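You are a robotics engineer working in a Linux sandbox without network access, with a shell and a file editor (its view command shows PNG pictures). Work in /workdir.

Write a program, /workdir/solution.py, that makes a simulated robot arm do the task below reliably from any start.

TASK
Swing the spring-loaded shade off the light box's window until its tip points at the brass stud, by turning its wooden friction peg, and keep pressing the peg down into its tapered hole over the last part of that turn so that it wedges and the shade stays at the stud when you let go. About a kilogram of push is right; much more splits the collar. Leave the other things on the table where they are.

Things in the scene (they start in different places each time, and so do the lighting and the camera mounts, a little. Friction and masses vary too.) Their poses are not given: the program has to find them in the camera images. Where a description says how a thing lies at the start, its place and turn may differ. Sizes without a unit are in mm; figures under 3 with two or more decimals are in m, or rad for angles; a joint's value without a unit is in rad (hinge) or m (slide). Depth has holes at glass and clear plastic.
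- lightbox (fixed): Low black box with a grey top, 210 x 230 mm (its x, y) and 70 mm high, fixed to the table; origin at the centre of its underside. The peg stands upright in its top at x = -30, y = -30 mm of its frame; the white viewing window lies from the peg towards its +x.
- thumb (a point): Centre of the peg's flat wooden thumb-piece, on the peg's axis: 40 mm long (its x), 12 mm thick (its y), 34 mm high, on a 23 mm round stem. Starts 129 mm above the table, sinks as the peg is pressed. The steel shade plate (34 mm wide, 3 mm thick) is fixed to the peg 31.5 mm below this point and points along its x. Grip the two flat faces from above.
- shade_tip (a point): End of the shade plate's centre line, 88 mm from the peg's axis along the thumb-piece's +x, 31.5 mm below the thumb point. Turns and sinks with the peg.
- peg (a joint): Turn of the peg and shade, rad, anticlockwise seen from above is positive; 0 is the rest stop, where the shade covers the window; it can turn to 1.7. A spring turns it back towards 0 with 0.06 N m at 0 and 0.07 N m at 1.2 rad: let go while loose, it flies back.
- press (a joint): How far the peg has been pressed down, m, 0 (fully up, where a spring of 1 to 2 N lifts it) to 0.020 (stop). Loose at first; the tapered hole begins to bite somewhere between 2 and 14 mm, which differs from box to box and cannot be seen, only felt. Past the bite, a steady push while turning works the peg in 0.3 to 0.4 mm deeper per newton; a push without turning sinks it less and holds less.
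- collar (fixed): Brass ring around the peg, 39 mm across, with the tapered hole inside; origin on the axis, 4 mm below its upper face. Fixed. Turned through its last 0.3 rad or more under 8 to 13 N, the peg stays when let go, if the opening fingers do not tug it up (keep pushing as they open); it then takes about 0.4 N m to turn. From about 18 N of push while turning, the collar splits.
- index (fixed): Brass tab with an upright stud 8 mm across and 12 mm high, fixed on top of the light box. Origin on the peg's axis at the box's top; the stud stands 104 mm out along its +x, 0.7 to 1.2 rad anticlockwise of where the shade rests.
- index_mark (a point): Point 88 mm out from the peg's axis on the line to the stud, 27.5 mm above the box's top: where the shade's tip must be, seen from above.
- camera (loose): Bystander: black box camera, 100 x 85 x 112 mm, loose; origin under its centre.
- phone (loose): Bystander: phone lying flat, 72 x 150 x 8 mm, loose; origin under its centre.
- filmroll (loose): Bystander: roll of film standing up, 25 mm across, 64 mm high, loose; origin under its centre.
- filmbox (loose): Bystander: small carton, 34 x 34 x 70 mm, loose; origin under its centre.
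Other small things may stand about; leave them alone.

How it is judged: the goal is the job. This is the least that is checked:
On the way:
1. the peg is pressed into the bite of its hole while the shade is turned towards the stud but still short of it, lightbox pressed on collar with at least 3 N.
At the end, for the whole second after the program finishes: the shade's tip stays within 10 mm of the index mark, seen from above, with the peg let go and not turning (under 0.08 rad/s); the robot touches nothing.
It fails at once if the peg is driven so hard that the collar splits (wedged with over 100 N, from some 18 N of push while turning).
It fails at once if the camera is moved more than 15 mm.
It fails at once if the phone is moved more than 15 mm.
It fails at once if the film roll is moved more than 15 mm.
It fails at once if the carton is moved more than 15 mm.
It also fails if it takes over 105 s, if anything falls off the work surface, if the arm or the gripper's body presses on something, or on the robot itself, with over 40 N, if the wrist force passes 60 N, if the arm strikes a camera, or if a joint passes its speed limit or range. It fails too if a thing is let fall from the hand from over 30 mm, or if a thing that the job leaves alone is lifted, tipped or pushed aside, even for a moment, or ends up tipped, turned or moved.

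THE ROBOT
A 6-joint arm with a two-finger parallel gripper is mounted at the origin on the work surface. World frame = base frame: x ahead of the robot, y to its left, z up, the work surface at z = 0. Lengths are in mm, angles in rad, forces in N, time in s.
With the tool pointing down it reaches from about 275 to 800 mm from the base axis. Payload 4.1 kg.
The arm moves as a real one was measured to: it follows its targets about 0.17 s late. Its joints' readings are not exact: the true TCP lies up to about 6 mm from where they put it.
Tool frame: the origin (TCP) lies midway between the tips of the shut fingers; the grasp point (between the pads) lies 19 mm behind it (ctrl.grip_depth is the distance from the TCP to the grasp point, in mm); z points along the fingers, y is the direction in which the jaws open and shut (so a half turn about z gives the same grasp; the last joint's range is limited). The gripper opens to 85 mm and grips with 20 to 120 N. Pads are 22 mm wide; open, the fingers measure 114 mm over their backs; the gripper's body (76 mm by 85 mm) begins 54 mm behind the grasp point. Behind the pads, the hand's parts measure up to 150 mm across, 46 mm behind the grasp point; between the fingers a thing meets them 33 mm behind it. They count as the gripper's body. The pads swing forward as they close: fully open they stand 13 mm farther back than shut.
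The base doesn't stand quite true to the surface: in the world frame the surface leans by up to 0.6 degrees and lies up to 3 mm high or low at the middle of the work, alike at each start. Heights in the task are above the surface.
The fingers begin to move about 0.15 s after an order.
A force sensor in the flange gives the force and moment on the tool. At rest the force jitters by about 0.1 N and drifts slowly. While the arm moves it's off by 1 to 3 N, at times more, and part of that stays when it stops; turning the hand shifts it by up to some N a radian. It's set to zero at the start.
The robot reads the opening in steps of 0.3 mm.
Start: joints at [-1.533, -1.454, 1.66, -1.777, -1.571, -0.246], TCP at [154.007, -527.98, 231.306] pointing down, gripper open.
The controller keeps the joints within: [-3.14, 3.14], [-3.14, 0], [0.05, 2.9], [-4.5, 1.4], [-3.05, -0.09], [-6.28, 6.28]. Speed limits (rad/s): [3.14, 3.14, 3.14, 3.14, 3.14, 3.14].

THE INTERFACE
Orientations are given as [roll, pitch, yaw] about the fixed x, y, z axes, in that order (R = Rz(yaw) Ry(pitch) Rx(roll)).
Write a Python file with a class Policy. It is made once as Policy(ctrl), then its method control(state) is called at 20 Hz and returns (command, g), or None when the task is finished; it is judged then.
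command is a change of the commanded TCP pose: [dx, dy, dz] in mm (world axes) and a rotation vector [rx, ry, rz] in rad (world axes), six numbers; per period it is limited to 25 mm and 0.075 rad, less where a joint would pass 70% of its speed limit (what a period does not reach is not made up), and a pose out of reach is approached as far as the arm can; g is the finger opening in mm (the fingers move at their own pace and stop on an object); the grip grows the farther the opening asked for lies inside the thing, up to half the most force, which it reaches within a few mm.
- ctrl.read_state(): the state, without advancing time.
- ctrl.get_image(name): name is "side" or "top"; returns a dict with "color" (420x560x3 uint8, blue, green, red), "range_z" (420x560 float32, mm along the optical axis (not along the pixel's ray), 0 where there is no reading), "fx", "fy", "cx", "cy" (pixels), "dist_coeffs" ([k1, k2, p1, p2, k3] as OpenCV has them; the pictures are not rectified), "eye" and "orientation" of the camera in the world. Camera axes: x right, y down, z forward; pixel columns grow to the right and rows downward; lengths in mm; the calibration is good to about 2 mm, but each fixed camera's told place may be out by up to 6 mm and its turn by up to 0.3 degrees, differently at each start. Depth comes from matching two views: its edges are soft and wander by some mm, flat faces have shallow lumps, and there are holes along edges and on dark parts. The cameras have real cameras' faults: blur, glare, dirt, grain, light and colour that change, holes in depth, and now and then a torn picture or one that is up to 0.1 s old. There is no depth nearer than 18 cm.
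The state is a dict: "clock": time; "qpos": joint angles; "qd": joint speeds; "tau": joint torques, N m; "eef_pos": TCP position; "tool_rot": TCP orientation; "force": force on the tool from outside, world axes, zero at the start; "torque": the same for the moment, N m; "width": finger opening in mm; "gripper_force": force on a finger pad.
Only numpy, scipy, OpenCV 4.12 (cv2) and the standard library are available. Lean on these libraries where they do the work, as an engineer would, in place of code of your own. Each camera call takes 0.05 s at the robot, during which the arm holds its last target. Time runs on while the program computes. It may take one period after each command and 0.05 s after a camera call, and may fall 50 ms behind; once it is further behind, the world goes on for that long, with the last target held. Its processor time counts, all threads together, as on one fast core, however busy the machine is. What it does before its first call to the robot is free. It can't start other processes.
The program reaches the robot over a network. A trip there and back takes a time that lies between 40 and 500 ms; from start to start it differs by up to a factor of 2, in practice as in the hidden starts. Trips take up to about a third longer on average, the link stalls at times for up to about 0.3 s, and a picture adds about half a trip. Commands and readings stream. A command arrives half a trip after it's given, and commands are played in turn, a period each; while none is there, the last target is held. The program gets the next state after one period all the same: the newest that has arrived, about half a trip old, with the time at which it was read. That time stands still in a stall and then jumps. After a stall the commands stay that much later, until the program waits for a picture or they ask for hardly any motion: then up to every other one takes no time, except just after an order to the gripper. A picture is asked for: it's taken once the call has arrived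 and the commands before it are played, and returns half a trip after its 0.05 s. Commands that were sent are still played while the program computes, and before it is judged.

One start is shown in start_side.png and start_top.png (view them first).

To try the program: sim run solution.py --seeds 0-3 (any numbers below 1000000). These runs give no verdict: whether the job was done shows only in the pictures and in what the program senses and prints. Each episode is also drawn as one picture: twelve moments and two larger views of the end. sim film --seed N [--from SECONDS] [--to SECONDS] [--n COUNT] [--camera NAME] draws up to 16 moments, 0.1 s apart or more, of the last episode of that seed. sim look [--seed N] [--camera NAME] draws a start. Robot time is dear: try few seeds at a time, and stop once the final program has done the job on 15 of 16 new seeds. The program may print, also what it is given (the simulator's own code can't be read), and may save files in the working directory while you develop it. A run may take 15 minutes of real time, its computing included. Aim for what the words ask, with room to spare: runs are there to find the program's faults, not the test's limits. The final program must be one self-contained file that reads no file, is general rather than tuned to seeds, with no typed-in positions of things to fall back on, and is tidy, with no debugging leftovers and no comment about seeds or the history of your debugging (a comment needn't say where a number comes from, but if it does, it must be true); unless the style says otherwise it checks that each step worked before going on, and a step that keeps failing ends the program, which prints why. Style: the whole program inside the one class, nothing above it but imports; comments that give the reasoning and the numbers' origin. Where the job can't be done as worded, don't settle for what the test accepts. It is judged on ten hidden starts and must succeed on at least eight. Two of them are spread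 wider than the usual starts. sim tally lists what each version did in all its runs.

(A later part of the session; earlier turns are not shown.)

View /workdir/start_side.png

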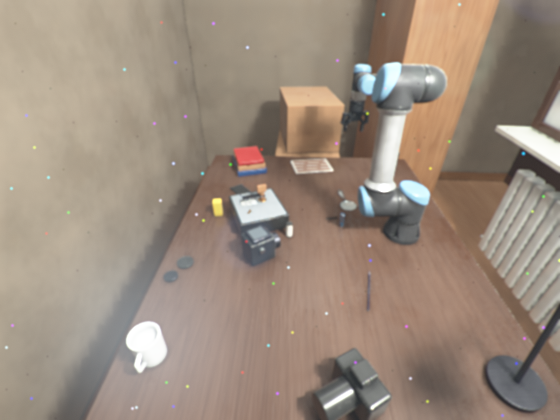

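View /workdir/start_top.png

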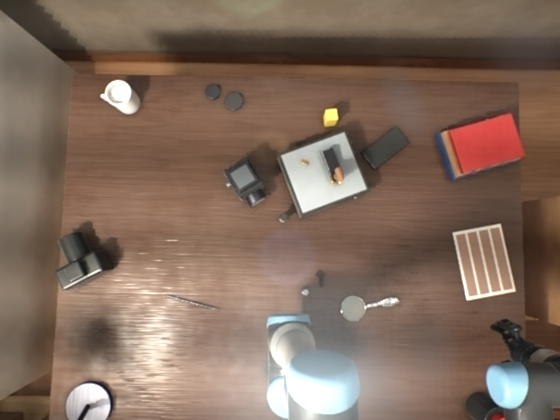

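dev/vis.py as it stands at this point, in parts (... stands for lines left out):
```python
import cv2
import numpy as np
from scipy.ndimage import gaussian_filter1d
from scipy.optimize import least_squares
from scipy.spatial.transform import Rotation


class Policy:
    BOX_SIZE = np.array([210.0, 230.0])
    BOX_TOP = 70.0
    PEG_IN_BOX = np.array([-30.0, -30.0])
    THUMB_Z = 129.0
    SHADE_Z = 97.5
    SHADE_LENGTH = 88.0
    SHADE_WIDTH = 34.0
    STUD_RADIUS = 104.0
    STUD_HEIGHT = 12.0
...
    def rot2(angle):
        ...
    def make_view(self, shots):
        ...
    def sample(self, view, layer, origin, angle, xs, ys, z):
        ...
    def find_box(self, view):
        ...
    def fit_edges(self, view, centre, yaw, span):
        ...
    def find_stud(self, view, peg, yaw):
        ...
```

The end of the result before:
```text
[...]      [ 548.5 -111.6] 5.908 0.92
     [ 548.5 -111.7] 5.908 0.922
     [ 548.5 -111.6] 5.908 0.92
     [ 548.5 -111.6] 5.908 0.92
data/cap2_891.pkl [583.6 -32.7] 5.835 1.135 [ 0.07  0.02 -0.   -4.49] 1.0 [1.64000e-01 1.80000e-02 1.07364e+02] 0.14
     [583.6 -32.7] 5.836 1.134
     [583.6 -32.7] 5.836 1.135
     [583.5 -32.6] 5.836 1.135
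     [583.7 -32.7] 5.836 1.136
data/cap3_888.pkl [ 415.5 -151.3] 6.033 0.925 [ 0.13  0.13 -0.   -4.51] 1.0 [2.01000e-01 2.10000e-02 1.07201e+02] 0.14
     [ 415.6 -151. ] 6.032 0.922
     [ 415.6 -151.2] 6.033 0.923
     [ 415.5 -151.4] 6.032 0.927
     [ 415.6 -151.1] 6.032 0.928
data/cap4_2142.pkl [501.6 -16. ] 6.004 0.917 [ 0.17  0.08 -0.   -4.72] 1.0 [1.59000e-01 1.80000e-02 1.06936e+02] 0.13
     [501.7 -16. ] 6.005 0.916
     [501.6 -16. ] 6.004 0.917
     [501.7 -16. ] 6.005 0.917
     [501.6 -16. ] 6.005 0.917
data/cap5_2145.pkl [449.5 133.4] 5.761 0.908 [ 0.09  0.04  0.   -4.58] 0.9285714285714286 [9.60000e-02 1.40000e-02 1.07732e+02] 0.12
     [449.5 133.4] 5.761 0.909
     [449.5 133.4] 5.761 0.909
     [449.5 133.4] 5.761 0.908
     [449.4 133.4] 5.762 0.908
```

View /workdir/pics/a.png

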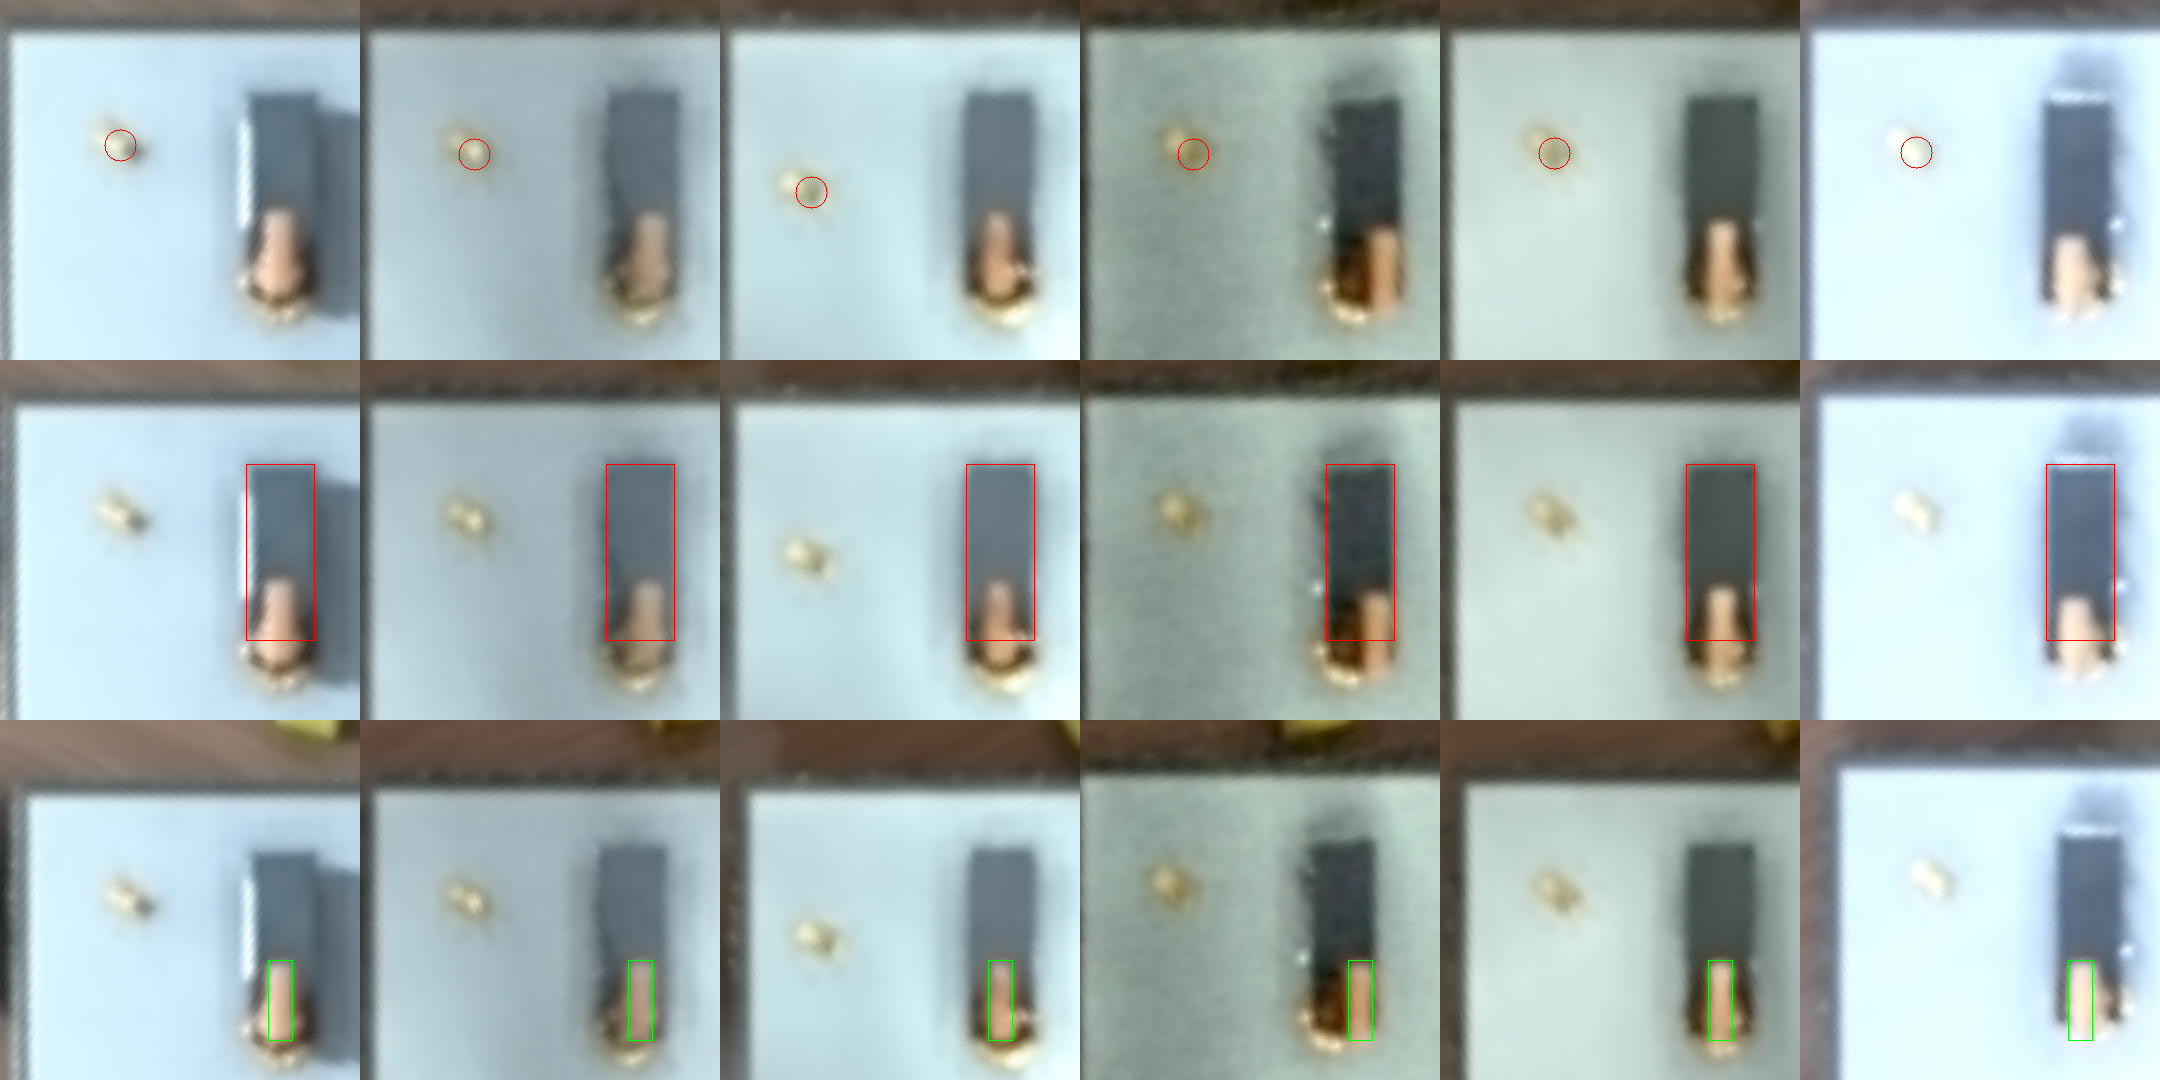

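```bash
cd /workdir; python3 - <<'E'
src=open('dev/vis.py').read()
src=src.replace('import cv2','import cv2, pickle, os')
src+='''
    def __init__(self, ctrl):
        self.ctrl=ctrl; self.log=[]; self.tag=''; self.steps=self.run(); self.hist=[]
    def control(self, st):
        self.st=st; self.hist.append(st)
        if len(self.hist)==1:
            self.pos=st['eef_pos'].copy(); self.yaw=st['tool_rot'][2]; self.g=85.
        p,y=self.pos.copy(),self.yaw
        try: next(self.steps)
        except StopIteration:
            pickle.dump(self.log,open('/workdir/data/exp_%d.pkl'%self.peg[0],'wb')); return None
        self.log.append((self.tag,st,self.pos.copy(),self.yaw,self.g))
        return np.r_[self.pos-p,0,0,self.yaw-y],self.g
    def wait(self,t):
        for _ in range(int(t*20)): yield
    def move(self,pos,yaw,t):
        p,y=self.pos.copy(),self.yaw;n=int(t*20)
        for k in range(1,n+1):
            s=(1-np.cos(np.pi*k/n))/2
            self.pos=p+(pos-p)*s;self.yaw=y+(yaw-y)*s;yield
    def F(self,n=3): return np.mean([s['force'] for s in self.hist[-n:]],0)
    def run(self):
        v=self.make_view([self.ctrl.get_image('top') for _ in range(3)])
        peg,yaw=self.find_box(v);a=self.find_stud(v,peg,yaw);self.peg=peg
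        yaw=(yaw+np.pi)%(2*np.pi)-np.pi;print(peg,yaw,a)
        self.tag='go'
        yield from self.move(np.r_[peg,200],yaw,4)
        yield from self.wait(1.5)
        self.tag='airturn'
        yield from self.move(self.pos,yaw+a,4); yield from self.wait(1.5)
        yield from self.move(self.pos,yaw,1.5); self.g=50; yield from self.wait(1.5)
        self.tag='down'
        yield from self.move(np.r_[peg,124],yaw,2); yield from self.wait(1.5)
        z=self.F(8);ey=np.r_[self.rot2(yaw)[:,1],0];ex=np.r_[self.rot2(yaw)[:,0],0]
        self.tag='close'
        while self.g>8:
            self.g-=0.15;yield
            if abs((self.F(2)-z)@ey)>3:break
        yield from self.wait(1)
        f=(self.F()-z)@ey;w=self.st['width'];print('contact',f,w,self.g)
        self.tag='centre'
        yield from self.move(self.pos+ey*np.sign(f)*(w-12)/2,yaw,1)
        while self.g>4:
            self.g-=0.3;yield
        yield from self.wait(1)
        self.tag='relax'
        def rel(n,dy=0,push=None):
            for _ in range(n):
                f=self.F()-z
                d=np.clip(f*0.002,-.1,.1);d[2]=0
                if push: d[2]=-np.clip((push-f[2])*0.008,-.1,.08)
                self.pos=self.pos+d;self.yaw+=dy;yield
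        yield from rel(60)
        self.tag='stiff'
        for e in (ey,ex):
            yield from self.move(self.pos+e*.3,yaw,.2);yield from self.wait(1.2)
            yield from self.move(self.pos-e*.3,yaw,.2);yield from self.wait(1.2)
        self.tag='turn'
        yield from rel(100,0.003); yield from rel(40)
        self.tag='press'
        for _ in range(300):
            yield from rel(1,0,9)
            if (self.F()-z)[2]>7:break
        self.tag='pturn'
        yield from rel(int((a-.3)/.003),0.003,10); yield from rel(30,0,10)
        self.tag='open'
        while self.g<25:
            self.g+=.4;yield
        self.g=50;yield from self.wait(1)
        self.tag='up'
        yield from self.move(self.pos+[0,0,90],self.yaw,1.5)
        yield from self.move(self.hist[0]['eef_pos'],self.yaw,3);yield from self.wait(1)
        pickle.dump(([self.ctrl.get_image('top') for _ in range(3)],peg,yaw,a),open('/workdir/data/end_%d.pkl'%peg[0],'wb'))
'''
open('dev/exp.py','w').write(src)
E
cat > dev/plot.py <<'E'
import sys,pickle,numpy as np,cv2
L=pickle.load(open(sys.argv[1],'rb'))
t=np.array([l[1]['clock'] for l in L]);G=lambda k:np.array([l[1][k] for l in L])
yaw=np.unwrap(G('tool_rot')[:,2]);F=G('force');T=G('torque');P=G('eef_pos');C=np.array([l[2] for l in L])
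c,s=np.cos(yaw),np.sin(yaw)
Ft=np.c_[c*F[:,0]+s*F[:,1],-s*F[:,0]+c*F[:,1],F[:,2]]
k0=np.argmin(P[:,2]); ref=P[k0]
panels=[('F tool x,y,z',Ft,None),('T',T,None),('pos-ref (cmd dark)',np.c_[P-ref,C-ref],(-8,20)),('yaw',np.c_[yaw,[l[3] for l in L]],None),('width,g,gf',np.c_[G('width'),[l[4] for l in L],G('gripper_force')],None)]
W,H=1900,270;out=[]
cols=[(0,0,255),(0,170,0),(255,0,0),(150,150,255),(150,220,150),(255,180,150)]
X=lambda a:(50+(a-t[0])/(t[-1]-t[0])*(W-60))
for name,Y,lim in panels:
    h=H*2 if name[0]=='F' else H
    im=np.full((h,W,3),255,np.uint8);lo,hi=lim or (Y.min(),Y.max())
    fy=lambda y:h-10-(np.clip(y,lo,hi)-lo)/(hi-lo)*(h-25)
    st=10**np.floor(np.log10((hi-lo)/3));st*=1 if (hi-lo)/st<14 else 2
    for y in np.arange(np.ceil(lo/st)*st,hi,st):
        cv2.line(im,(50,int(fy(y))),(W,int(fy(y))),(225,225,225));cv2.putText(im,'%.3g'%round(y,4),(2,int(fy(y))+4),0,.4,(0,0,0))
    for i in range(len(L)):
        if i==0 or L[i][0]!=L[i-1][0]:
            cv2.line(im,(int(X(t[i])),0),(int(X(t[i])),h),(170,170,170));cv2.putText(im,'%s %.0f'%(L[i][0],t[i]),(int(X(t[i])),h-3-12*(i%2)),0,.4,(0,0,0))
    for j in reversed(range(Y.shape[1])): cv2.polylines(im,[np.c_[X(t),fy(Y[:,j])].astype(np.int32)],False,cols[j],1,cv2.LINE_AA)
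    cv2.putText(im,name,(60,12),0,.5,(0,0,0));out.append(im)
cv2.imwrite(sys.argv[2] if len(sys.argv)>2 else 'pics/p.png',np.vstack(out))
E
sim run dev/exp.py --seeds 0; python3 dev/plot.py data/exp_*.pkl; ls pics
```

View /workdir/pics/p.png

```text
seed 0: ran (90.03 s, 0.07 s of it while the program computed)
  peaks (forces smoothed over 0.04 s; joint_speed as a share of its limit): {'wrist_N': 13.41, 'joint_speed': 0.36}
  printed:
    [583.53070153 -32.62286708] -0.4477324652419199 1.134221079668801
    contact -7.370497191082812 14.975999999999999 14.900000000000318
seed 0 drawn, picture: /workdir/pics/film_7_0.png
1 run
a.png
b.png
film_7_0.png
p.png
```

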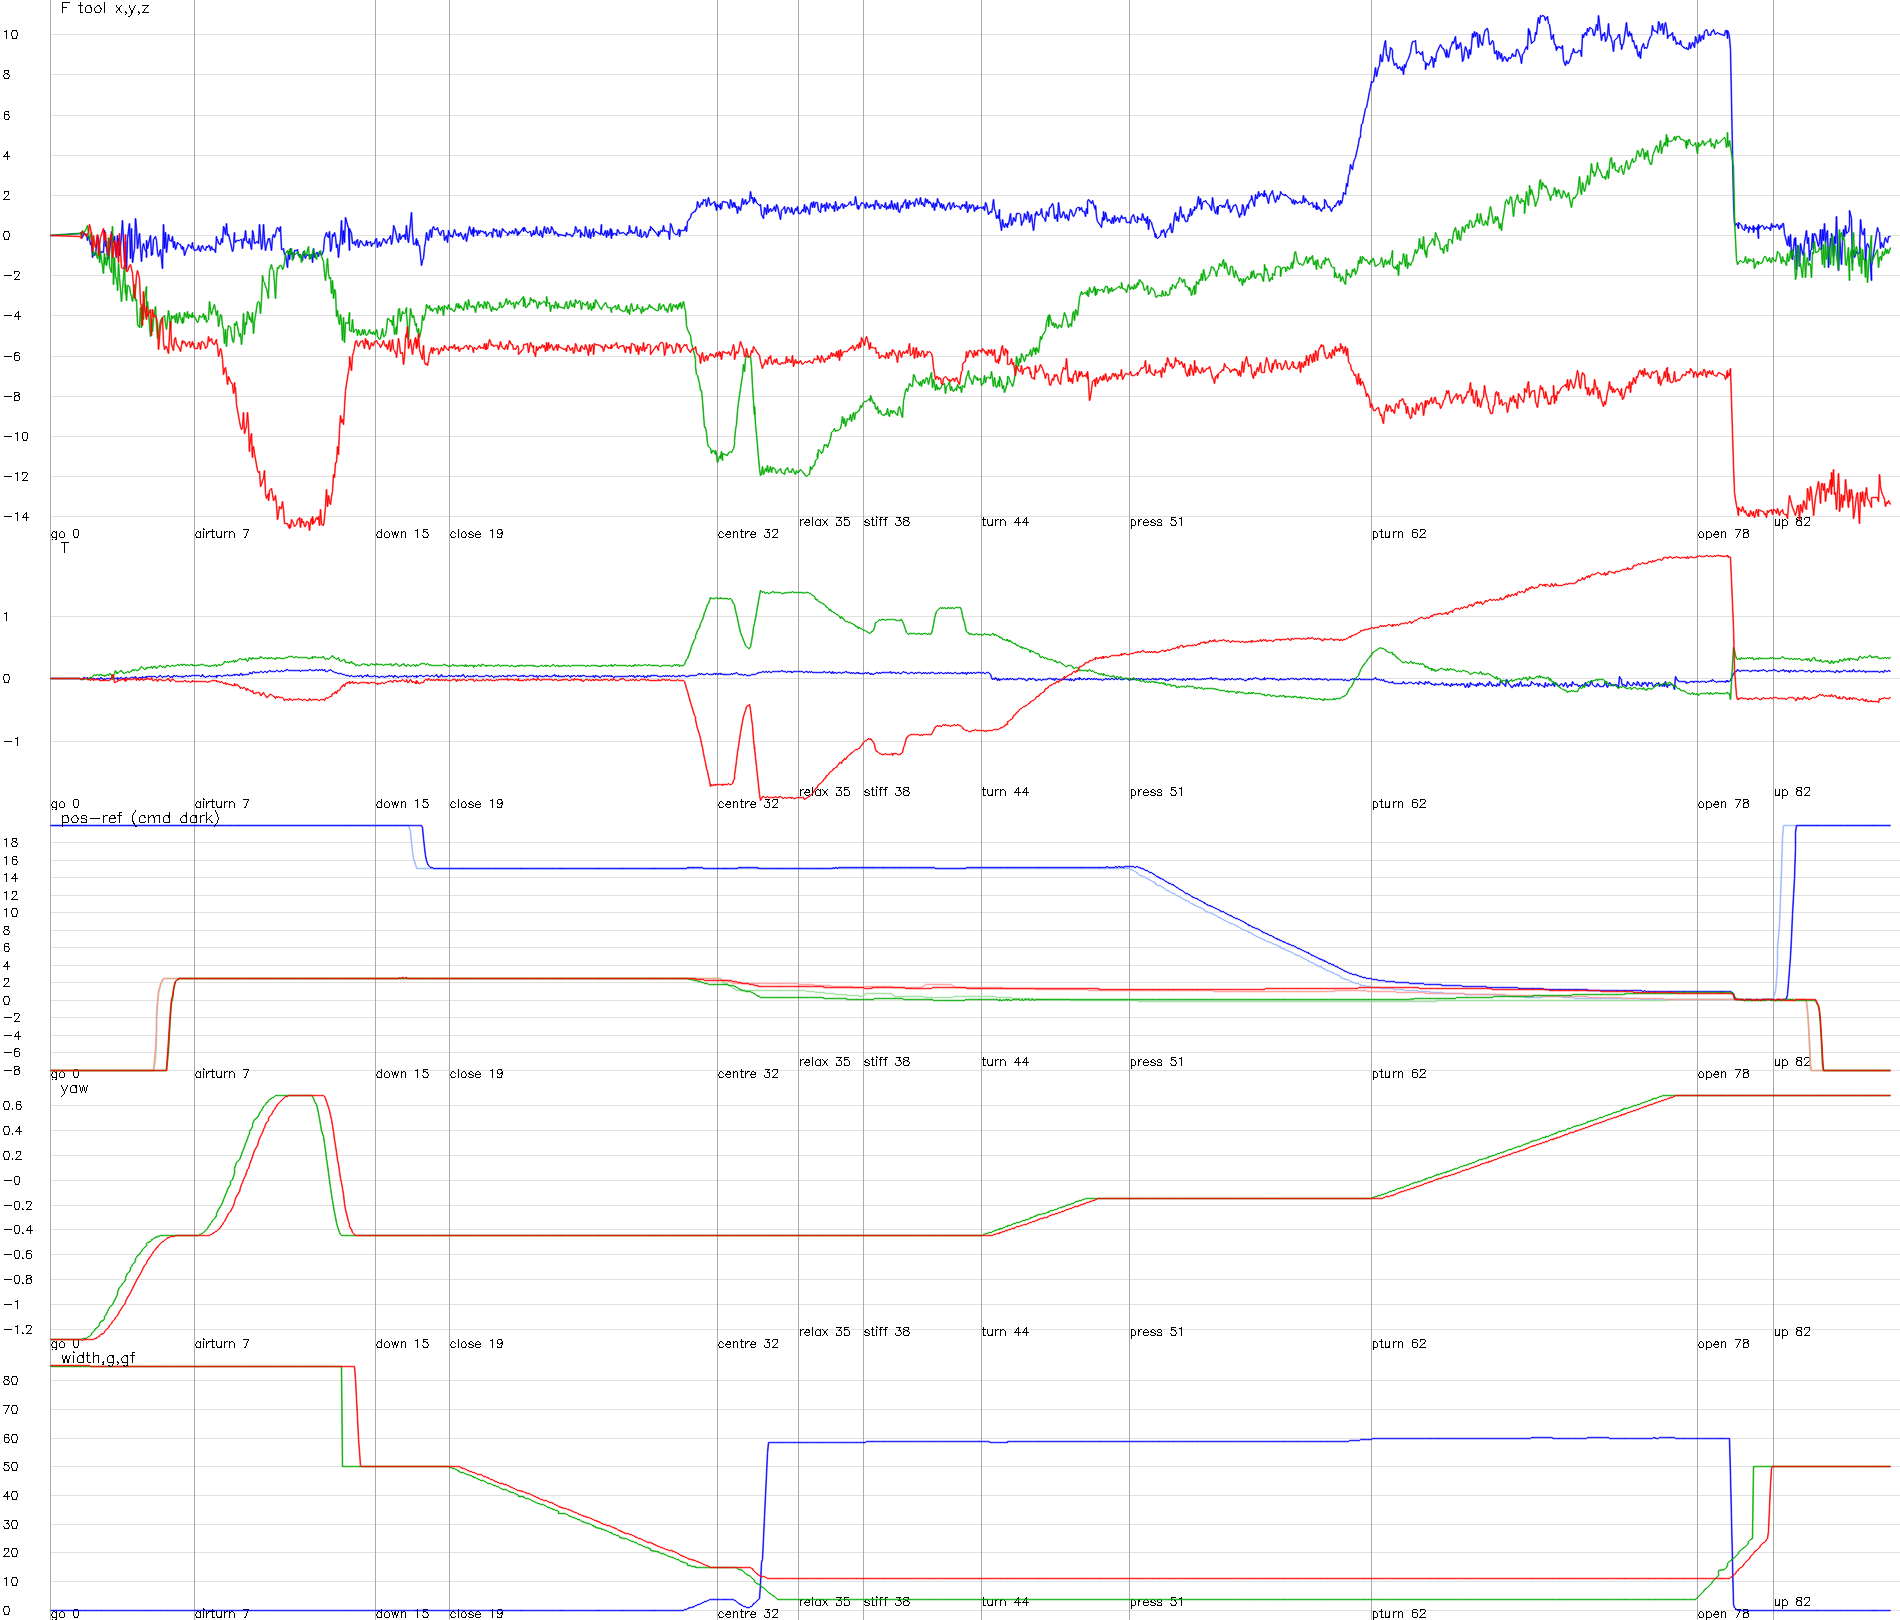

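View /workdir/pics/film_7_0.png

```bash
cd /workdir; cat > dev/dump.py <<'E'
import sys,pickle,numpy as np
np.set_printoptions(precision=2,suppress=True,linewidth=200,floatmode='fixed')
L=pickle.load(open(sys.argv[1],'rb'));a,b,n=map(float,sys.argv[2:5])
for l in [l for l in L if a<=l[1]['clock']<=b][::int(n)]:
    s=l[1];print('%-8s %.2f'%(l[0],s['clock']),'F',s['force'],'T',s['torque'],'cmd',l[2],'err',s['eef_pos']-l[2],'yaw %.3f %.3f'%(l[3],s['tool_rot'][2]),'g %.1f w %.1f gf %.1f'%(l[4],s['width'],s['gripper_force']))
E
python3 dev/dump.py data/exp_583.pkl 29 35 4;python3 dev/dump.py data/exp_583.pkl 58 82 8; python3 dev/dump.py data/exp_583.pkl 79 80 1
cat > dev/te.py <<'E'
import sys,pickle,glob,cv2,numpy as np
sys.path.insert(0,'dev')
from vis import Policy
p=Policy()
ims,peg,yaw,a=pickle.load(open('data/end_583.pkl','rb'))
v=p.make_view(ims);g=np.arange(140,-60,-.33)
o=p.sample(v,'colour',peg,yaw+a,g,g+-40,85).clip(0,255).astype(np.uint8).copy()
h=cv2.applyColorMap(np.nan_to_num((p.sample(v,'height',peg,yaw+a,g,g-40,85)-60)*5).clip(0,255).astype(np.uint8),cv2.COLORMAP_TURBO)
P=lambda x,y:(int((100-y)*3.03),int((140-x)*3.03))
for i in (o,h):cv2.rectangle(i,P(0,17),P(88,-17),(0,0,255),1)
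cv2.imwrite('pics/a.png',np.hstack([o,h]))
E
python3 dev/te.py
```

View /workdir/pics/a.png

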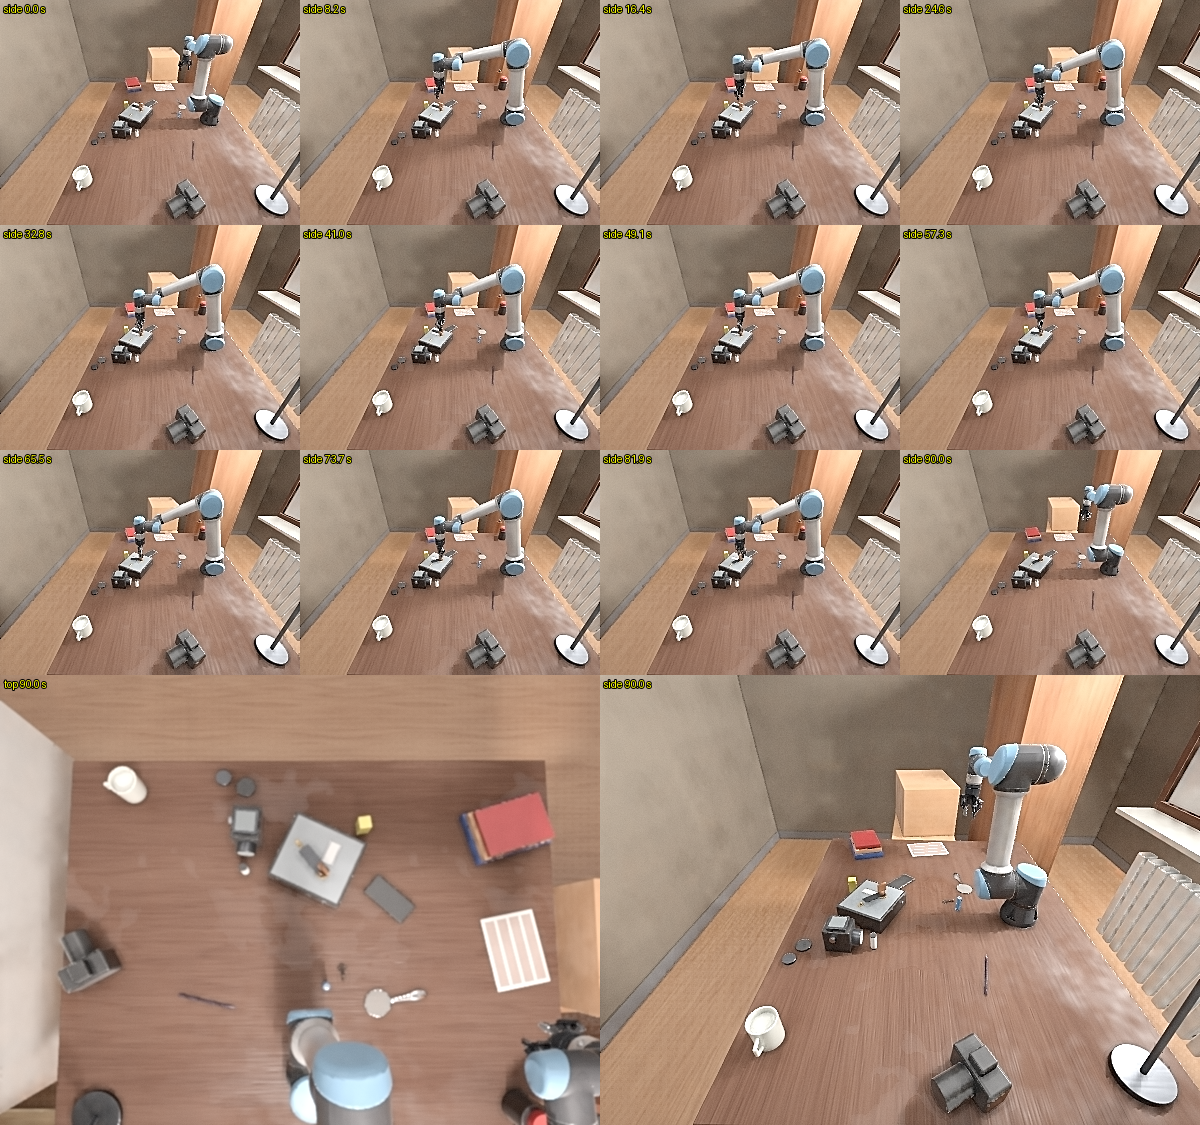

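```text
close    29.02 F [-6.36 -0.73  0.51] T [-0.02  0.22  0.06] cmd [583.53 -32.62 124.00] err [-0.00 -0.00  0.00] yaw -0.448 -0.448 g 19.6 w 21.5 gf 0.0
close    29.19 F [-6.75 -1.02  0.23] T [-0.02  0.21  0.05] cmd [583.53 -32.62 124.00] err [-0.00 -0.01  0.00] yaw -0.448 -0.448 g 19.0 w 21.2 gf 0.0
close    29.41 F [-6.56 -1.01  0.49] T [-0.02  0.20  0.04] cmd [583.53 -32.62 124.00] err [-0.00 -0.00  0.00] yaw -0.448 -0.448 g 18.4 w 20.6 gf 0.0
close    29.61 F [-6.30 -0.76  0.04] T [-0.03  0.22  0.04] cmd [583.53 -32.62 124.00] err [-0.00 -0.01  0.00] yaw -0.448 -0.448 g 17.8 w 20.0 gf 0.0
close    29.77 F [-6.43 -0.82 -0.05] T [-0.03  0.20  0.04] cmd [583.53 -32.62 124.00] err [-0.00 -0.01  0.00] yaw -0.448 -0.448 g 17.2 w 19.3 gf 0.0
close    30.01 F [-6.46 -0.87  0.25] T [-0.04  0.22  0.05] cmd [583.53 -32.62 124.00] err [-0.00 -0.01 -0.00] yaw -0.448 -0.448 g 16.6 w 18.7 gf 0.0
close    30.15 F [-7.08 -1.78  0.68] T [-0.21  0.33  0.04] cmd [583.53 -32.62 124.00] err [-0.02 -0.07  0.02] yaw -0.448 -0.448 g 16.0 w 18.1 gf 0.4
close    30.34 F [-7.43 -2.39  1.09] T [-0.43  0.51  0.05] cmd [583.53 -32.62 124.00] err [-0.04 -0.18  0.04] yaw -0.448 -0.448 g 15.4 w 17.8 gf 1.0
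close    30.57 F [-8.25 -3.72  1.32] T [-0.73  0.72  0.06] cmd [583.53 -32.62 124.00] err [-0.09 -0.30  0.04] yaw -0.448 -0.448 g 14.9 w 16.8 gf 1.7
close    30.78 F [-8.75 -4.37  1.67] T [-1.04  0.92  0.08] cmd [583.53 -32.62 124.00] err [-0.15 -0.44  0.02] yaw -0.448 -0.448 g 14.9 w 16.2 gf 2.3
close    30.99 F [-9.55 -6.00  1.79] T [-1.34  1.10  0.07] cmd [583.53 -32.62 124.00] err [-0.21 -0.57  0.01] yaw -0.448 -0.448 g 14.9 w 15.6 gf 3.0
close    31.20 F [-9.97 -6.93  1.65] T [-1.63  1.26  0.08] cmd [583.53 -32.62 124.00] err [-0.26 -0.71 -0.02] yaw -0.448 -0.448 g 14.9 w 15.3 gf 3.6
close    31.41 F [-10.12  -7.07   1.70] T [-1.69  1.28  0.08] cmd [583.53 -32.62 124.00] err [-0.28 -0.75 -0.02] yaw -0.448 -0.448 g 14.9 w 15.0 gf 3.7
centre   31.57 F [-10.31  -7.56   1.54] T [-1.69  1.28  0.07] cmd [583.53 -32.63 124.00] err [-0.27 -0.74 -0.02] yaw -0.448 -0.448 g 14.9 w 15.0 gf 3.7
centre   31.75 F [-10.22  -7.03   1.35] T [-1.68  1.28  0.08] cmd [583.44 -32.82 124.00] err [-0.18 -0.55 -0.02] yaw -0.448 -0.448 g 14.9 w 15.0 gf 3.7
centre   32.02 F [-10.03  -7.33   1.66] T [-1.70  1.28  0.07] cmd [583.26 -33.19 124.00] err [-0.01 -0.19 -0.02] yaw -0.448 -0.448 g 14.9 w 15.0 gf 3.7
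centre   32.21 F [-9.88 -7.22  1.67] T [-1.68  1.27  0.09] cmd [583.06 -33.60 124.00] err [ 0.18  0.18 -0.02] yaw -0.448 -0.448 g 14.9 w 15.0 gf 3.7
centre   32.37 F [-9.97 -6.55  1.66] T [-1.55  1.17  0.08] cmd [582.92 -33.89 124.00] err [ 0.27  0.37 -0.00] yaw -0.448 -0.448 g 14.9 w 15.0 gf 3.4
centre   32.52 F [-9.06 -5.29  1.10] T [-1.18  0.97  0.08] cmd [582.89 -33.96 124.00] err [0.22 0.26 0.02] yaw -0.448 -0.448 g 14.6 w 15.0 gf 2.6
centre   32.81 F [-7.90 -3.30  1.56] T [-0.60  0.61  0.06] cmd [582.89 -33.96 124.00] err [ 0.05 -0.05  0.06] yaw -0.448 -0.448 g 13.4 w 15.0 gf 1.3
centre   33.01 F [-8.11 -2.85  1.72] T [-0.42  0.49  0.05] cmd [582.89 -33.96 124.00] err [-0.00 -0.16  0.07] yaw -0.448 -0.448 g 12.2 w 15.0 gf 0.9
centre   33.20 F [-8.48 -4.19  1.88] T [-0.75  0.70  0.07] cmd [582.89 -33.96 124.00] err [-0.07 -0.28  0.06] yaw -0.448 -0.448 g 11.0 w 14.4 gf 1.7
centre   33.33 F [-8.76 -5.22  1.68] T [-1.10  0.90  0.06] cmd [582.89 -33.96 124.00] err [-0.14 -0.44  0.04] yaw -0.448 -0.448 g 9.8 w 13.4 gf 2.4
centre   33.61 F [-10.81  -8.04   1.54] T [-1.94  1.42  0.10] cmd [582.89 -33.96 124.00] err [-0.28 -0.80 -0.01] yaw -0.448 -0.448 g 8.6 w 11.9 gf 9.0
centre   33.79 F [-10.87  -7.83   1.38] T [-1.89  1.37  0.10] cmd [582.89 -33.96 124.00] err [-0.30 -0.83 -0.02] yaw -0.448 -0.448 g 7.4 w 11.5 gf 32.5
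centre   33.99 F [-10.57  -7.98   1.15] T [-1.90  1.37  0.11] cmd [582.89 -33.96 124.00] err [-0.30 -0.83 -0.02] yaw -0.448 -0.448 g 6.2 w 10.9 gf 58.6
centre   34.18 F [-10.79  -7.59   1.28] T [-1.89  1.39  0.12] cmd [582.89 -33.96 124.00] err [-0.30 -0.83 -0.02] yaw -0.448 -0.448 g 5.0 w 10.9 gf 58.6
centre   34.39 F [-10.85  -7.81   1.43] T [-1.90  1.37  0.11] cmd [582.89 -33.96 124.00] err [-0.30 -0.83 -0.02] yaw -0.448 -0.448 g 3.8 w 10.9 gf 58.6
centre   34.61 F [-10.82  -7.88   1.24] T [-1.89  1.37  0.13] cmd [582.89 -33.96 124.00] err [-0.30 -0.83 -0.02] yaw -0.448 -0.448 g 3.8 w 10.9 gf 58.6
centre   34.81 F [-10.45  -7.89   1.19] T [-1.91  1.38  0.11] cmd [582.89 -33.96 124.00] err [-0.30 -0.83 -0.02] yaw -0.448 -0.448 g 3.8 w 10.9 gf 58.6
centre   35.00 F [-10.77  -7.83   1.16] T [-1.90  1.37  0.12] cmd [582.89 -33.96 124.00] err [-0.30 -0.83 -0.02] yaw -0.448 -0.448 g 3.8 w 10.9 gf 58.6
press    58.02 F [-6.79 -0.56  1.98] T [ 0.63 -0.28 -0.01] cmd [582.05 -35.32 115.17] err [0.26 0.24 0.78] yaw -0.148 -0.148 g 3.8 w 10.9 gf 58.8
press    58.41 F [-6.44 -0.67  2.02] T [ 0.63 -0.29 -0.01] cmd [582.05 -35.32 114.72] err [0.27 0.24 0.80] yaw -0.148 -0.148 g 3.8 w 10.9 gf 58.8
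press    58.78 F [-6.43 -0.27  1.81] T [ 0.63 -0.28  0.00] cmd [582.05 -35.31 114.26] err [0.27 0.23 0.87] yaw -0.148 -0.148 g 3.8 w 10.9 gf 58.8
press    59.22 F [-6.60 -0.51  1.64] T [ 0.64 -0.30  0.00] cmd [582.05 -35.30 113.79] err [0.28 0.23 0.83] yaw -0.148 -0.148 g 3.8 w 10.9 gf 58.8
press    59.57 F [-6.12 -0.21  1.53] T [ 0.65 -0.30 -0.00] cmd [582.06 -35.30 113.32] err [0.28 0.23 0.90] yaw -0.148 -0.148 g 3.8 w 10.9 gf 58.8
press    59.95 F [-6.31 -0.27  1.29] T [ 0.64 -0.33 -0.01] cmd [582.06 -35.29 112.83] err [0.27 0.23 0.94] yaw -0.148 -0.148 g 3.8 w 10.9 gf 58.8
press    60.35 F [-6.22 -0.35  1.59] T [ 0.64 -0.33 -0.01] cmd [582.08 -35.29 112.35] err [0.27 0.23 0.94] yaw -0.148 -0.148 g 3.8 w 10.9 gf 58.8
press    60.78 F [-5.73 -0.99  1.47] T [ 0.62 -0.33 -0.01] cmd [582.08 -35.28 111.86] err [0.27 0.23 0.93] yaw -0.148 -0.148 g 3.8 w 10.9 gf 58.8
press    61.18 F [-6.15 -1.33  2.15] T [ 0.63 -0.28 -0.03] cmd [582.10 -35.29 111.38] err [0.27 0.25 0.91] yaw -0.148 -0.148 g 3.8 w 10.9 gf 58.9
press    61.58 F [-6.87 -0.67  3.30] T [ 0.68 -0.10  0.00] cmd [582.10 -35.29 110.98] err [0.30 0.24 0.92] yaw -0.148 -0.148 g 3.8 w 10.9 gf 59.1
press    61.98 F [-7.56 -0.12  5.08] T [ 0.77  0.14 -0.01] cmd [582.09 -35.29 110.67] err [0.35 0.23 0.93] yaw -0.148 -0.148 g 3.8 w 10.9 gf 59.4
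press    62.37 F [-8.25 -0.23  7.19] T [ 0.81  0.34 -0.01] cmd [582.08 -35.28 110.47] err [0.40 0.21 0.91] yaw -0.148 -0.148 g 3.8 w 10.9 gf 59.6
pturn    62.80 F [-8.65 -0.17  8.35] T [ 0.82  0.48 -0.01] cmd [582.04 -35.27 110.32] err [0.45 0.20 0.90] yaw -0.127 -0.148 g 3.8 w 10.9 gf 59.8
pturn    63.22 F [-8.53 -0.33  8.99] T [ 0.84  0.44 -0.05] cmd [582.01 -35.25 110.25] err [0.48 0.21 0.83] yaw -0.103 -0.132 g 3.8 w 10.9 gf 59.8
pturn    63.55 F [-9.01 -0.58  8.49] T [ 0.87  0.39 -0.08] cmd [581.97 -35.24 110.18] err [0.50 0.21 0.83] yaw -0.079 -0.116 g 3.8 w 10.9 gf 59.8
pturn    64.02 F [-8.25 -0.17  8.01] T [ 0.88  0.26 -0.05] cmd [581.94 -35.24 110.08] err [0.50 0.24 0.84] yaw -0.055 -0.088 g 3.8 w 10.9 gf 59.8
pturn    64.33 F [-9.19 -0.85  9.13] T [ 0.92  0.27 -0.06] cmd [581.91 -35.24 109.99] err [0.53 0.25 0.88] yaw -0.031 -0.070 g 3.8 w 10.9 gf 59.8
pturn    64.82 F [-8.42 -0.32  9.04] T [ 0.98  0.24 -0.07] cmd [581.88 -35.23 109.94] err [0.55 0.27 0.84] yaw -0.007 -0.040 g 3.8 w 10.9 gf 59.8
pturn    65.12 F [-8.24 -0.40  8.57] T [ 0.98  0.19 -0.08] cmd [581.85 -35.22 109.86] err [0.56 0.27 0.87] yaw 0.017 -0.022 g 3.8 w 10.9 gf 59.8
pturn    65.57 F [-8.38 -0.06  9.07] T [ 1.03  0.13 -0.10] cmd [581.82 -35.21 109.77] err [0.57 0.30 0.91] yaw 0.041 0.005 g 3.8 w 10.9 gf 59.8
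pturn    66.01 F [-7.81 -0.68  8.88] T [ 1.05  0.13 -0.08] cmd [581.79 -35.21 109.72] err [0.59 0.32 0.90] yaw 0.065 0.029 g 3.8 w 10.9 gf 59.9
pturn    66.37 F [-8.09 -0.26  9.55] T [ 1.10  0.15 -0.09] cmd [581.77 -35.21 109.67] err [0.61 0.34 0.91] yaw 0.089 0.049 g 3.8 w 10.9 gf 59.9
pturn    66.80 F [-8.38 -0.20  8.69] T [ 1.12  0.14 -0.10] cmd [581.75 -35.20 109.63] err [0.61 0.35 0.90] yaw 0.113 0.075 g 3.8 w 10.9 gf 59.9
pturn    67.20 F [-8.01 -0.08  9.45] T [ 1.19  0.08 -0.09] cmd [581.73 -35.19 109.57] err [0.62 0.37 0.92] yaw 0.137 0.099 g 3.8 w 10.9 gf 59.9
pturn    67.53 F [-8.11 -0.28  9.38] T [ 1.21  0.09 -0.11] cmd [581.70 -35.18 109.56] err [0.63 0.37 0.90] yaw 0.161 0.119 g 3.8 w 10.9 gf 59.9
pturn    68.00 F [-8.41 -0.29 10.08] T [ 1.26  0.09 -0.11] cmd [581.68 -35.18 109.55] err [0.64 0.41 0.87] yaw 0.185 0.147 g 3.8 w 10.9 gf 60.0
pturn    68.38 F [-7.80 -0.59  9.23] T [ 1.27  0.03 -0.13] cmd [581.65 -35.17 109.52] err [0.65 0.42 0.88] yaw 0.209 0.170 g 3.8 w 10.9 gf 59.9
pturn    68.82 F [-8.46  0.05  8.85] T [ 1.31 -0.03 -0.12] cmd [581.63 -35.17 109.45] err [0.65 0.45 0.91] yaw 0.233 0.196 g 3.8 w 10.9 gf 59.9
pturn    69.22 F [-7.99 -0.83  8.90] T [ 1.33 -0.03 -0.10] cmd [581.60 -35.16 109.37] err [0.66 0.46 0.96] yaw 0.257 0.220 g 3.8 w 10.9 gf 59.9
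pturn    69.61 F [-8.36 -0.34  9.04] T [ 1.40 -0.00 -0.12] cmd [581.57 -35.15 109.30] err [0.68 0.48 0.98] yaw 0.281 0.244 g 3.8 w 10.9 gf 60.0
pturn    69.97 F [-8.41  0.27 10.21] T [ 1.45  0.03 -0.11] cmd [581.55 -35.14 109.26] err [0.69 0.49 0.99] yaw 0.305 0.266 g 3.8 w 10.9 gf 60.0
pturn    70.37 F [-8.36 -0.45 10.86] T [ 1.47  0.03 -0.12] cmd [581.52 -35.13 109.26] err [0.71 0.50 0.95] yaw 0.329 0.289 g 3.8 w 10.9 gf 60.1
pturn    70.78 F [-8.46 -0.33 10.92] T [ 1.50  0.02 -0.12] cmd [581.49 -35.12 109.31] err [0.71 0.52 0.87] yaw 0.353 0.314 g 3.8 w 10.9 gf 60.1
pturn    71.19 F [-8.28 -0.53  9.51] T [ 1.52 -0.08 -0.06] cmd [581.47 -35.11 109.31] err [0.71 0.54 0.85] yaw 0.377 0.339 g 3.8 w 10.9 gf 60.0
pturn    71.55 F [-7.84 -0.56  8.72] T [ 1.51 -0.17 -0.13] cmd [581.44 -35.11 109.27] err [0.70 0.56 0.89] yaw 0.401 0.360 g 3.8 w 10.9 gf 59.9
pturn    71.95 F [-7.29 -1.45  9.05] T [ 1.53 -0.19 -0.12] cmd [581.43 -35.11 109.18] err [0.69 0.58 0.96] yaw 0.425 0.384 g 3.8 w 10.9 gf 59.9
pturn    72.40 F [-7.27 -0.96  8.91] T [ 1.59 -0.16 -0.11] cmd [581.41 -35.12 109.12] err [0.69 0.61 0.98] yaw 0.449 0.411 g 3.8 w 10.9 gf 59.9
pturn    72.74 F [-7.93 -0.85 10.16] T [ 1.64 -0.05 -0.12] cmd [581.40 -35.11 109.11] err [0.70 0.62 0.96] yaw 0.473 0.432 g 3.8 w 10.9 gf 60.1
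pturn    73.18 F [-8.44 -0.23 10.19] T [ 1.69 -0.03 -0.07] cmd [581.37 -35.11 109.13] err [0.71 0.64 0.91] yaw 0.497 0.458 g 3.8 w 10.9 gf 60.1
pturn    73.61 F [-8.61 -1.07  9.78] T [ 1.68 -0.05 -0.11] cmd [581.34 -35.11 109.13] err [0.72 0.66 0.89] yaw 0.521 0.484 g 3.8 w 10.9 gf 60.0
pturn    73.96 F [-8.62 -0.60  9.71] T [ 1.69 -0.10 -0.11] cmd [581.31 -35.11 109.12] err [0.72 0.67 0.89] yaw 0.545 0.505 g 3.8 w 10.9 gf 60.0
pturn    74.38 F [-8.65 -1.35  9.44] T [ 1.75 -0.12 -0.10] cmd [581.28 -35.11 109.10] err [0.72 0.69 0.90] yaw 0.569 0.530 g 3.8 w 10.9 gf 60.0
pturn    74.78 F [-8.18 -0.71 10.04] T [ 1.77 -0.16 -0.11] cmd [581.25 -35.11 109.09] err [0.73 0.71 0.90] yaw 0.593 0.554 g 3.8 w 10.9 gf 60.0
pturn    75.22 F [-7.76 -0.40  8.80] T [ 1.83 -0.16 -0.11] cmd [581.23 -35.11 109.05] err [0.73 0.73 0.92] yaw 0.617 0.580 g 3.8 w 10.9 gf 60.0
pturn    75.60 F [-7.90 -0.77  9.64] T [ 1.87 -0.16 -0.06] cmd [581.21 -35.10 109.00] err [0.72 0.75 0.95] yaw 0.641 0.603 g 3.8 w 10.9 gf 60.0
pturn    76.01 F [-8.04 -0.50 10.08] T [ 1.91 -0.10 -0.08] cmd [581.19 -35.10 109.00] err [0.72 0.77 0.92] yaw 0.665 0.628 g 3.8 w 10.9 gf 60.0
pturn    76.38 F [-8.32 -0.69 10.60] T [ 1.94 -0.08 -0.04] cmd [581.16 -35.10 109.03] err [0.73 0.78 0.88] yaw 0.686 0.650 g 3.8 w 10.9 gf 60.0
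pturn    76.82 F [-8.33 -0.39  9.93] T [ 1.94 -0.12 -0.17] cmd [581.13 -35.10 109.03] err [0.73 0.79 0.88] yaw 0.686 0.676 g 3.8 w 10.9 gf 60.1
pturn    77.15 F [-8.52 -0.78  9.45] T [ 1.94 -0.18 -0.04] cmd [581.10 -35.10 109.00] err [0.73 0.81 0.89] yaw 0.686 0.687 g 3.8 w 10.9 gf 60.0
pturn    77.58 F [-8.02 -0.65  9.29] T [ 1.95 -0.26 -0.05] cmd [581.08 -35.09 108.96] err [0.75 0.80 0.94] yaw 0.686 0.687 g 3.8 w 10.9 gf 60.0
open     78.01 F [-8.16 -0.95 10.02] T [ 1.97 -0.26 -0.06] cmd [581.06 -35.09 108.94] err [0.75 0.81 0.95] yaw 0.686 0.687 g 5.0 w 10.9 gf 60.0
open     78.40 F [-8.27 -0.73  9.96] T [ 1.96 -0.23 -0.05] cmd [581.06 -35.09 108.94] err [0.75 0.80 0.94] yaw 0.686 0.687 g 8.2 w 10.9 gf 60.0
open     78.78 F [-8.44 -0.75 10.04] T [ 1.97 -0.23 -0.06] cmd [581.06 -35.09 108.94] err [0.75 0.80 0.94] yaw 0.686 0.687 g 11.4 w 10.9 gf 60.0
open     79.20 F [-8.58 -0.87 10.22] T [ 1.96 -0.24 -0.05] cmd [581.06 -35.09 108.94] err [0.75 0.80 0.94] yaw 0.686 0.687 g 14.6 w 10.9 gf 60.0
open     79.60 F [-11.02  -4.62   1.64] T [0.83 0.50 0.09] cmd [581.06 -35.09 108.94] err [0.64 0.74 0.78] yaw 0.686 0.687 g 17.8 w 12.2 gf 1.8
open     79.98 F [-9.81 -9.72  0.51] T [-0.30  0.33  0.13] cmd [581.06 -35.09 108.94] err [-0.01 -0.00  0.00] yaw 0.686 0.686 g 21.0 w 15.0 gf 0.0
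open     80.38 F [-9.99 -9.87  0.46] T [-0.31  0.34  0.12] cmd [581.06 -35.09 108.94] err [-0.01 -0.00  0.00] yaw 0.686 0.686 g 24.2 w 18.1 gf 0.0
open     80.79 F [-9.91 -9.98 -0.12] T [-0.32  0.31  0.13] cmd [581.06 -35.09 108.94] err [-0.01 -0.00 -0.00] yaw 0.686 0.686 g 50.0 w 21.5 gf 0.0
open     81.17 F [-10.13  -9.79   0.47] T [-0.32  0.32  0.12] cmd [581.06 -35.09 108.94] err [-0.01 -0.00  0.00] yaw 0.686 0.686 g 50.0 w 24.6 gf 0.0
up       81.59 F [-9.79 -9.65  0.41] T [-0.30  0.32  0.14] cmd [581.06 -35.09 109.92] err [-0.01 -0.00 -0.99] yaw 0.686 0.686 g 50.0 w 49.9 gf 0.0
up       81.98 F [-9.89 -9.78  0.62] T [-0.31  0.34  0.14] cmd [581.06 -35.09 131.44] err [ -0.00  -0.00 -22.50] yaw 0.686 0.686 g 50.0 w 49.9 gf 0.0
open     79.16 F [-8.48 -0.65  9.97] T [ 1.96 -0.23 -0.04] cmd [581.06 -35.09 108.94] err [0.75 0.80 0.94] yaw 0.686 0.687 g 14.2 w 10.9 gf 60.0
open     79.20 F [-8.58 -0.87 10.22] T [ 1.96 -0.24 -0.05] cmd [581.06 -35.09 108.94] err [0.75 0.80 0.94] yaw 0.686 0.687 g 14.6 w 10.9 gf 60.0
open     79.25 F [-8.21 -1.08 10.21] T [ 1.96 -0.22 -0.03] cmd [581.06 -35.09 108.94] err [0.75 0.80 0.94] yaw 0.686 0.687 g 15.0 w 10.9 gf 60.0
open     79.30 F [-8.13 -0.64  9.95] T [ 1.98 -0.22 -0.05] cmd [581.06 -35.09 108.94] err [0.75 0.80 0.94] yaw 0.686 0.687 g 15.4 w 10.9 gf 60.0
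open     79.33 F [-8.54 -0.36  9.81] T [ 1.96 -0.24 -0.03] cmd [581.06 -35.09 108.94] err [0.74 0.81 0.94] yaw 0.686 0.687 g 15.8 w 10.9 gf 60.0
open     79.33 F [-8.51 -0.77 10.22] T [ 1.97 -0.23 -0.04] cmd [581.06 -35.09 108.94] err [0.74 0.81 0.94] yaw 0.686 0.687 g 16.2 w 10.9 gf 60.0
open     79.38 F [-8.11 -0.92 10.10] T [ 1.94 -0.23 -0.04] cmd [581.06 -35.09 108.94] err [0.75 0.80 0.94] yaw 0.686 0.687 g 16.6 w 10.9 gf 60.0
open     79.43 F [-8.39 -0.76  9.87] T [ 1.96 -0.23 -0.05] cmd [581.06 -35.09 108.94] err [0.75 0.80 0.94] yaw 0.686 0.687 g 17.0 w 10.9 gf 60.0
open     79.46 F [-7.92 -0.79  9.27] T [ 1.94 -0.34 -0.02] cmd [581.06 -35.09 108.94] err [0.73 0.81 0.92] yaw 0.686 0.687 g 17.4 w 11.2 gf 47.0
open     79.60 F [-11.02  -4.62   1.64] T [0.83 0.50 0.09] cmd [581.06 -35.09 108.94] err [0.64 0.74 0.78] yaw 0.686 0.687 g 17.8 w 12.2 gf 1.8
open     79.65 F [-10.43  -7.43   0.65] T [0.15 0.45 0.10] cmd [581.06 -35.09 108.94] err [0.11 0.45 0.26] yaw 0.686 0.687 g 18.2 w 12.5 gf 0.9
open     79.71 F [-10.01  -8.49   0.50] T [-0.06  0.37  0.11] cmd [581.06 -35.09 108.94] err [0.00 0.25 0.08] yaw 0.686 0.687 g 18.6 w 12.8 gf 0.5
open     79.76 F [-9.64 -9.46  0.60] T [-0.27  0.33  0.12] cmd [581.06 -35.09 108.94] err [0.00 0.14 0.04] yaw 0.686 0.686 g 19.0 w 13.4 gf 0.1
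open     79.81 F [-9.65 -9.76  0.56] T [-0.33  0.31  0.14] cmd [581.06 -35.09 108.94] err [-0.00  0.06  0.02] yaw 0.686 0.686 g 19.4 w 13.7 gf 0.0
open     79.82 F [-9.91 -9.91  0.33] T [-0.32  0.33  0.13] cmd [581.06 -35.09 108.94] err [-0.00  0.04  0.02] yaw 0.686 0.686 g 19.8 w 13.7 gf 0.0
open     79.86 F [-9.63 -9.59  0.65] T [-0.32  0.32  0.13] cmd [581.06 -35.09 108.94] err [-0.00  0.02  0.01] yaw 0.686 0.686 g 20.2 w 14.0 gf 0.0
open     79.91 F [-9.83 -9.63  0.54] T [-0.32  0.32  0.12] cmd [581.06 -35.09 108.94] err [0.00 0.00 0.01] yaw 0.686 0.686 g 20.6 w 14.7 gf 0.0
open     79.98 F [-9.81 -9.72  0.51] T [-0.30  0.33  0.13] cmd [581.06 -35.09 108.94] err [-0.01 -0.00  0.00] yaw 0.686 0.686 g 21.0 w 15.0 gf 0.0
```

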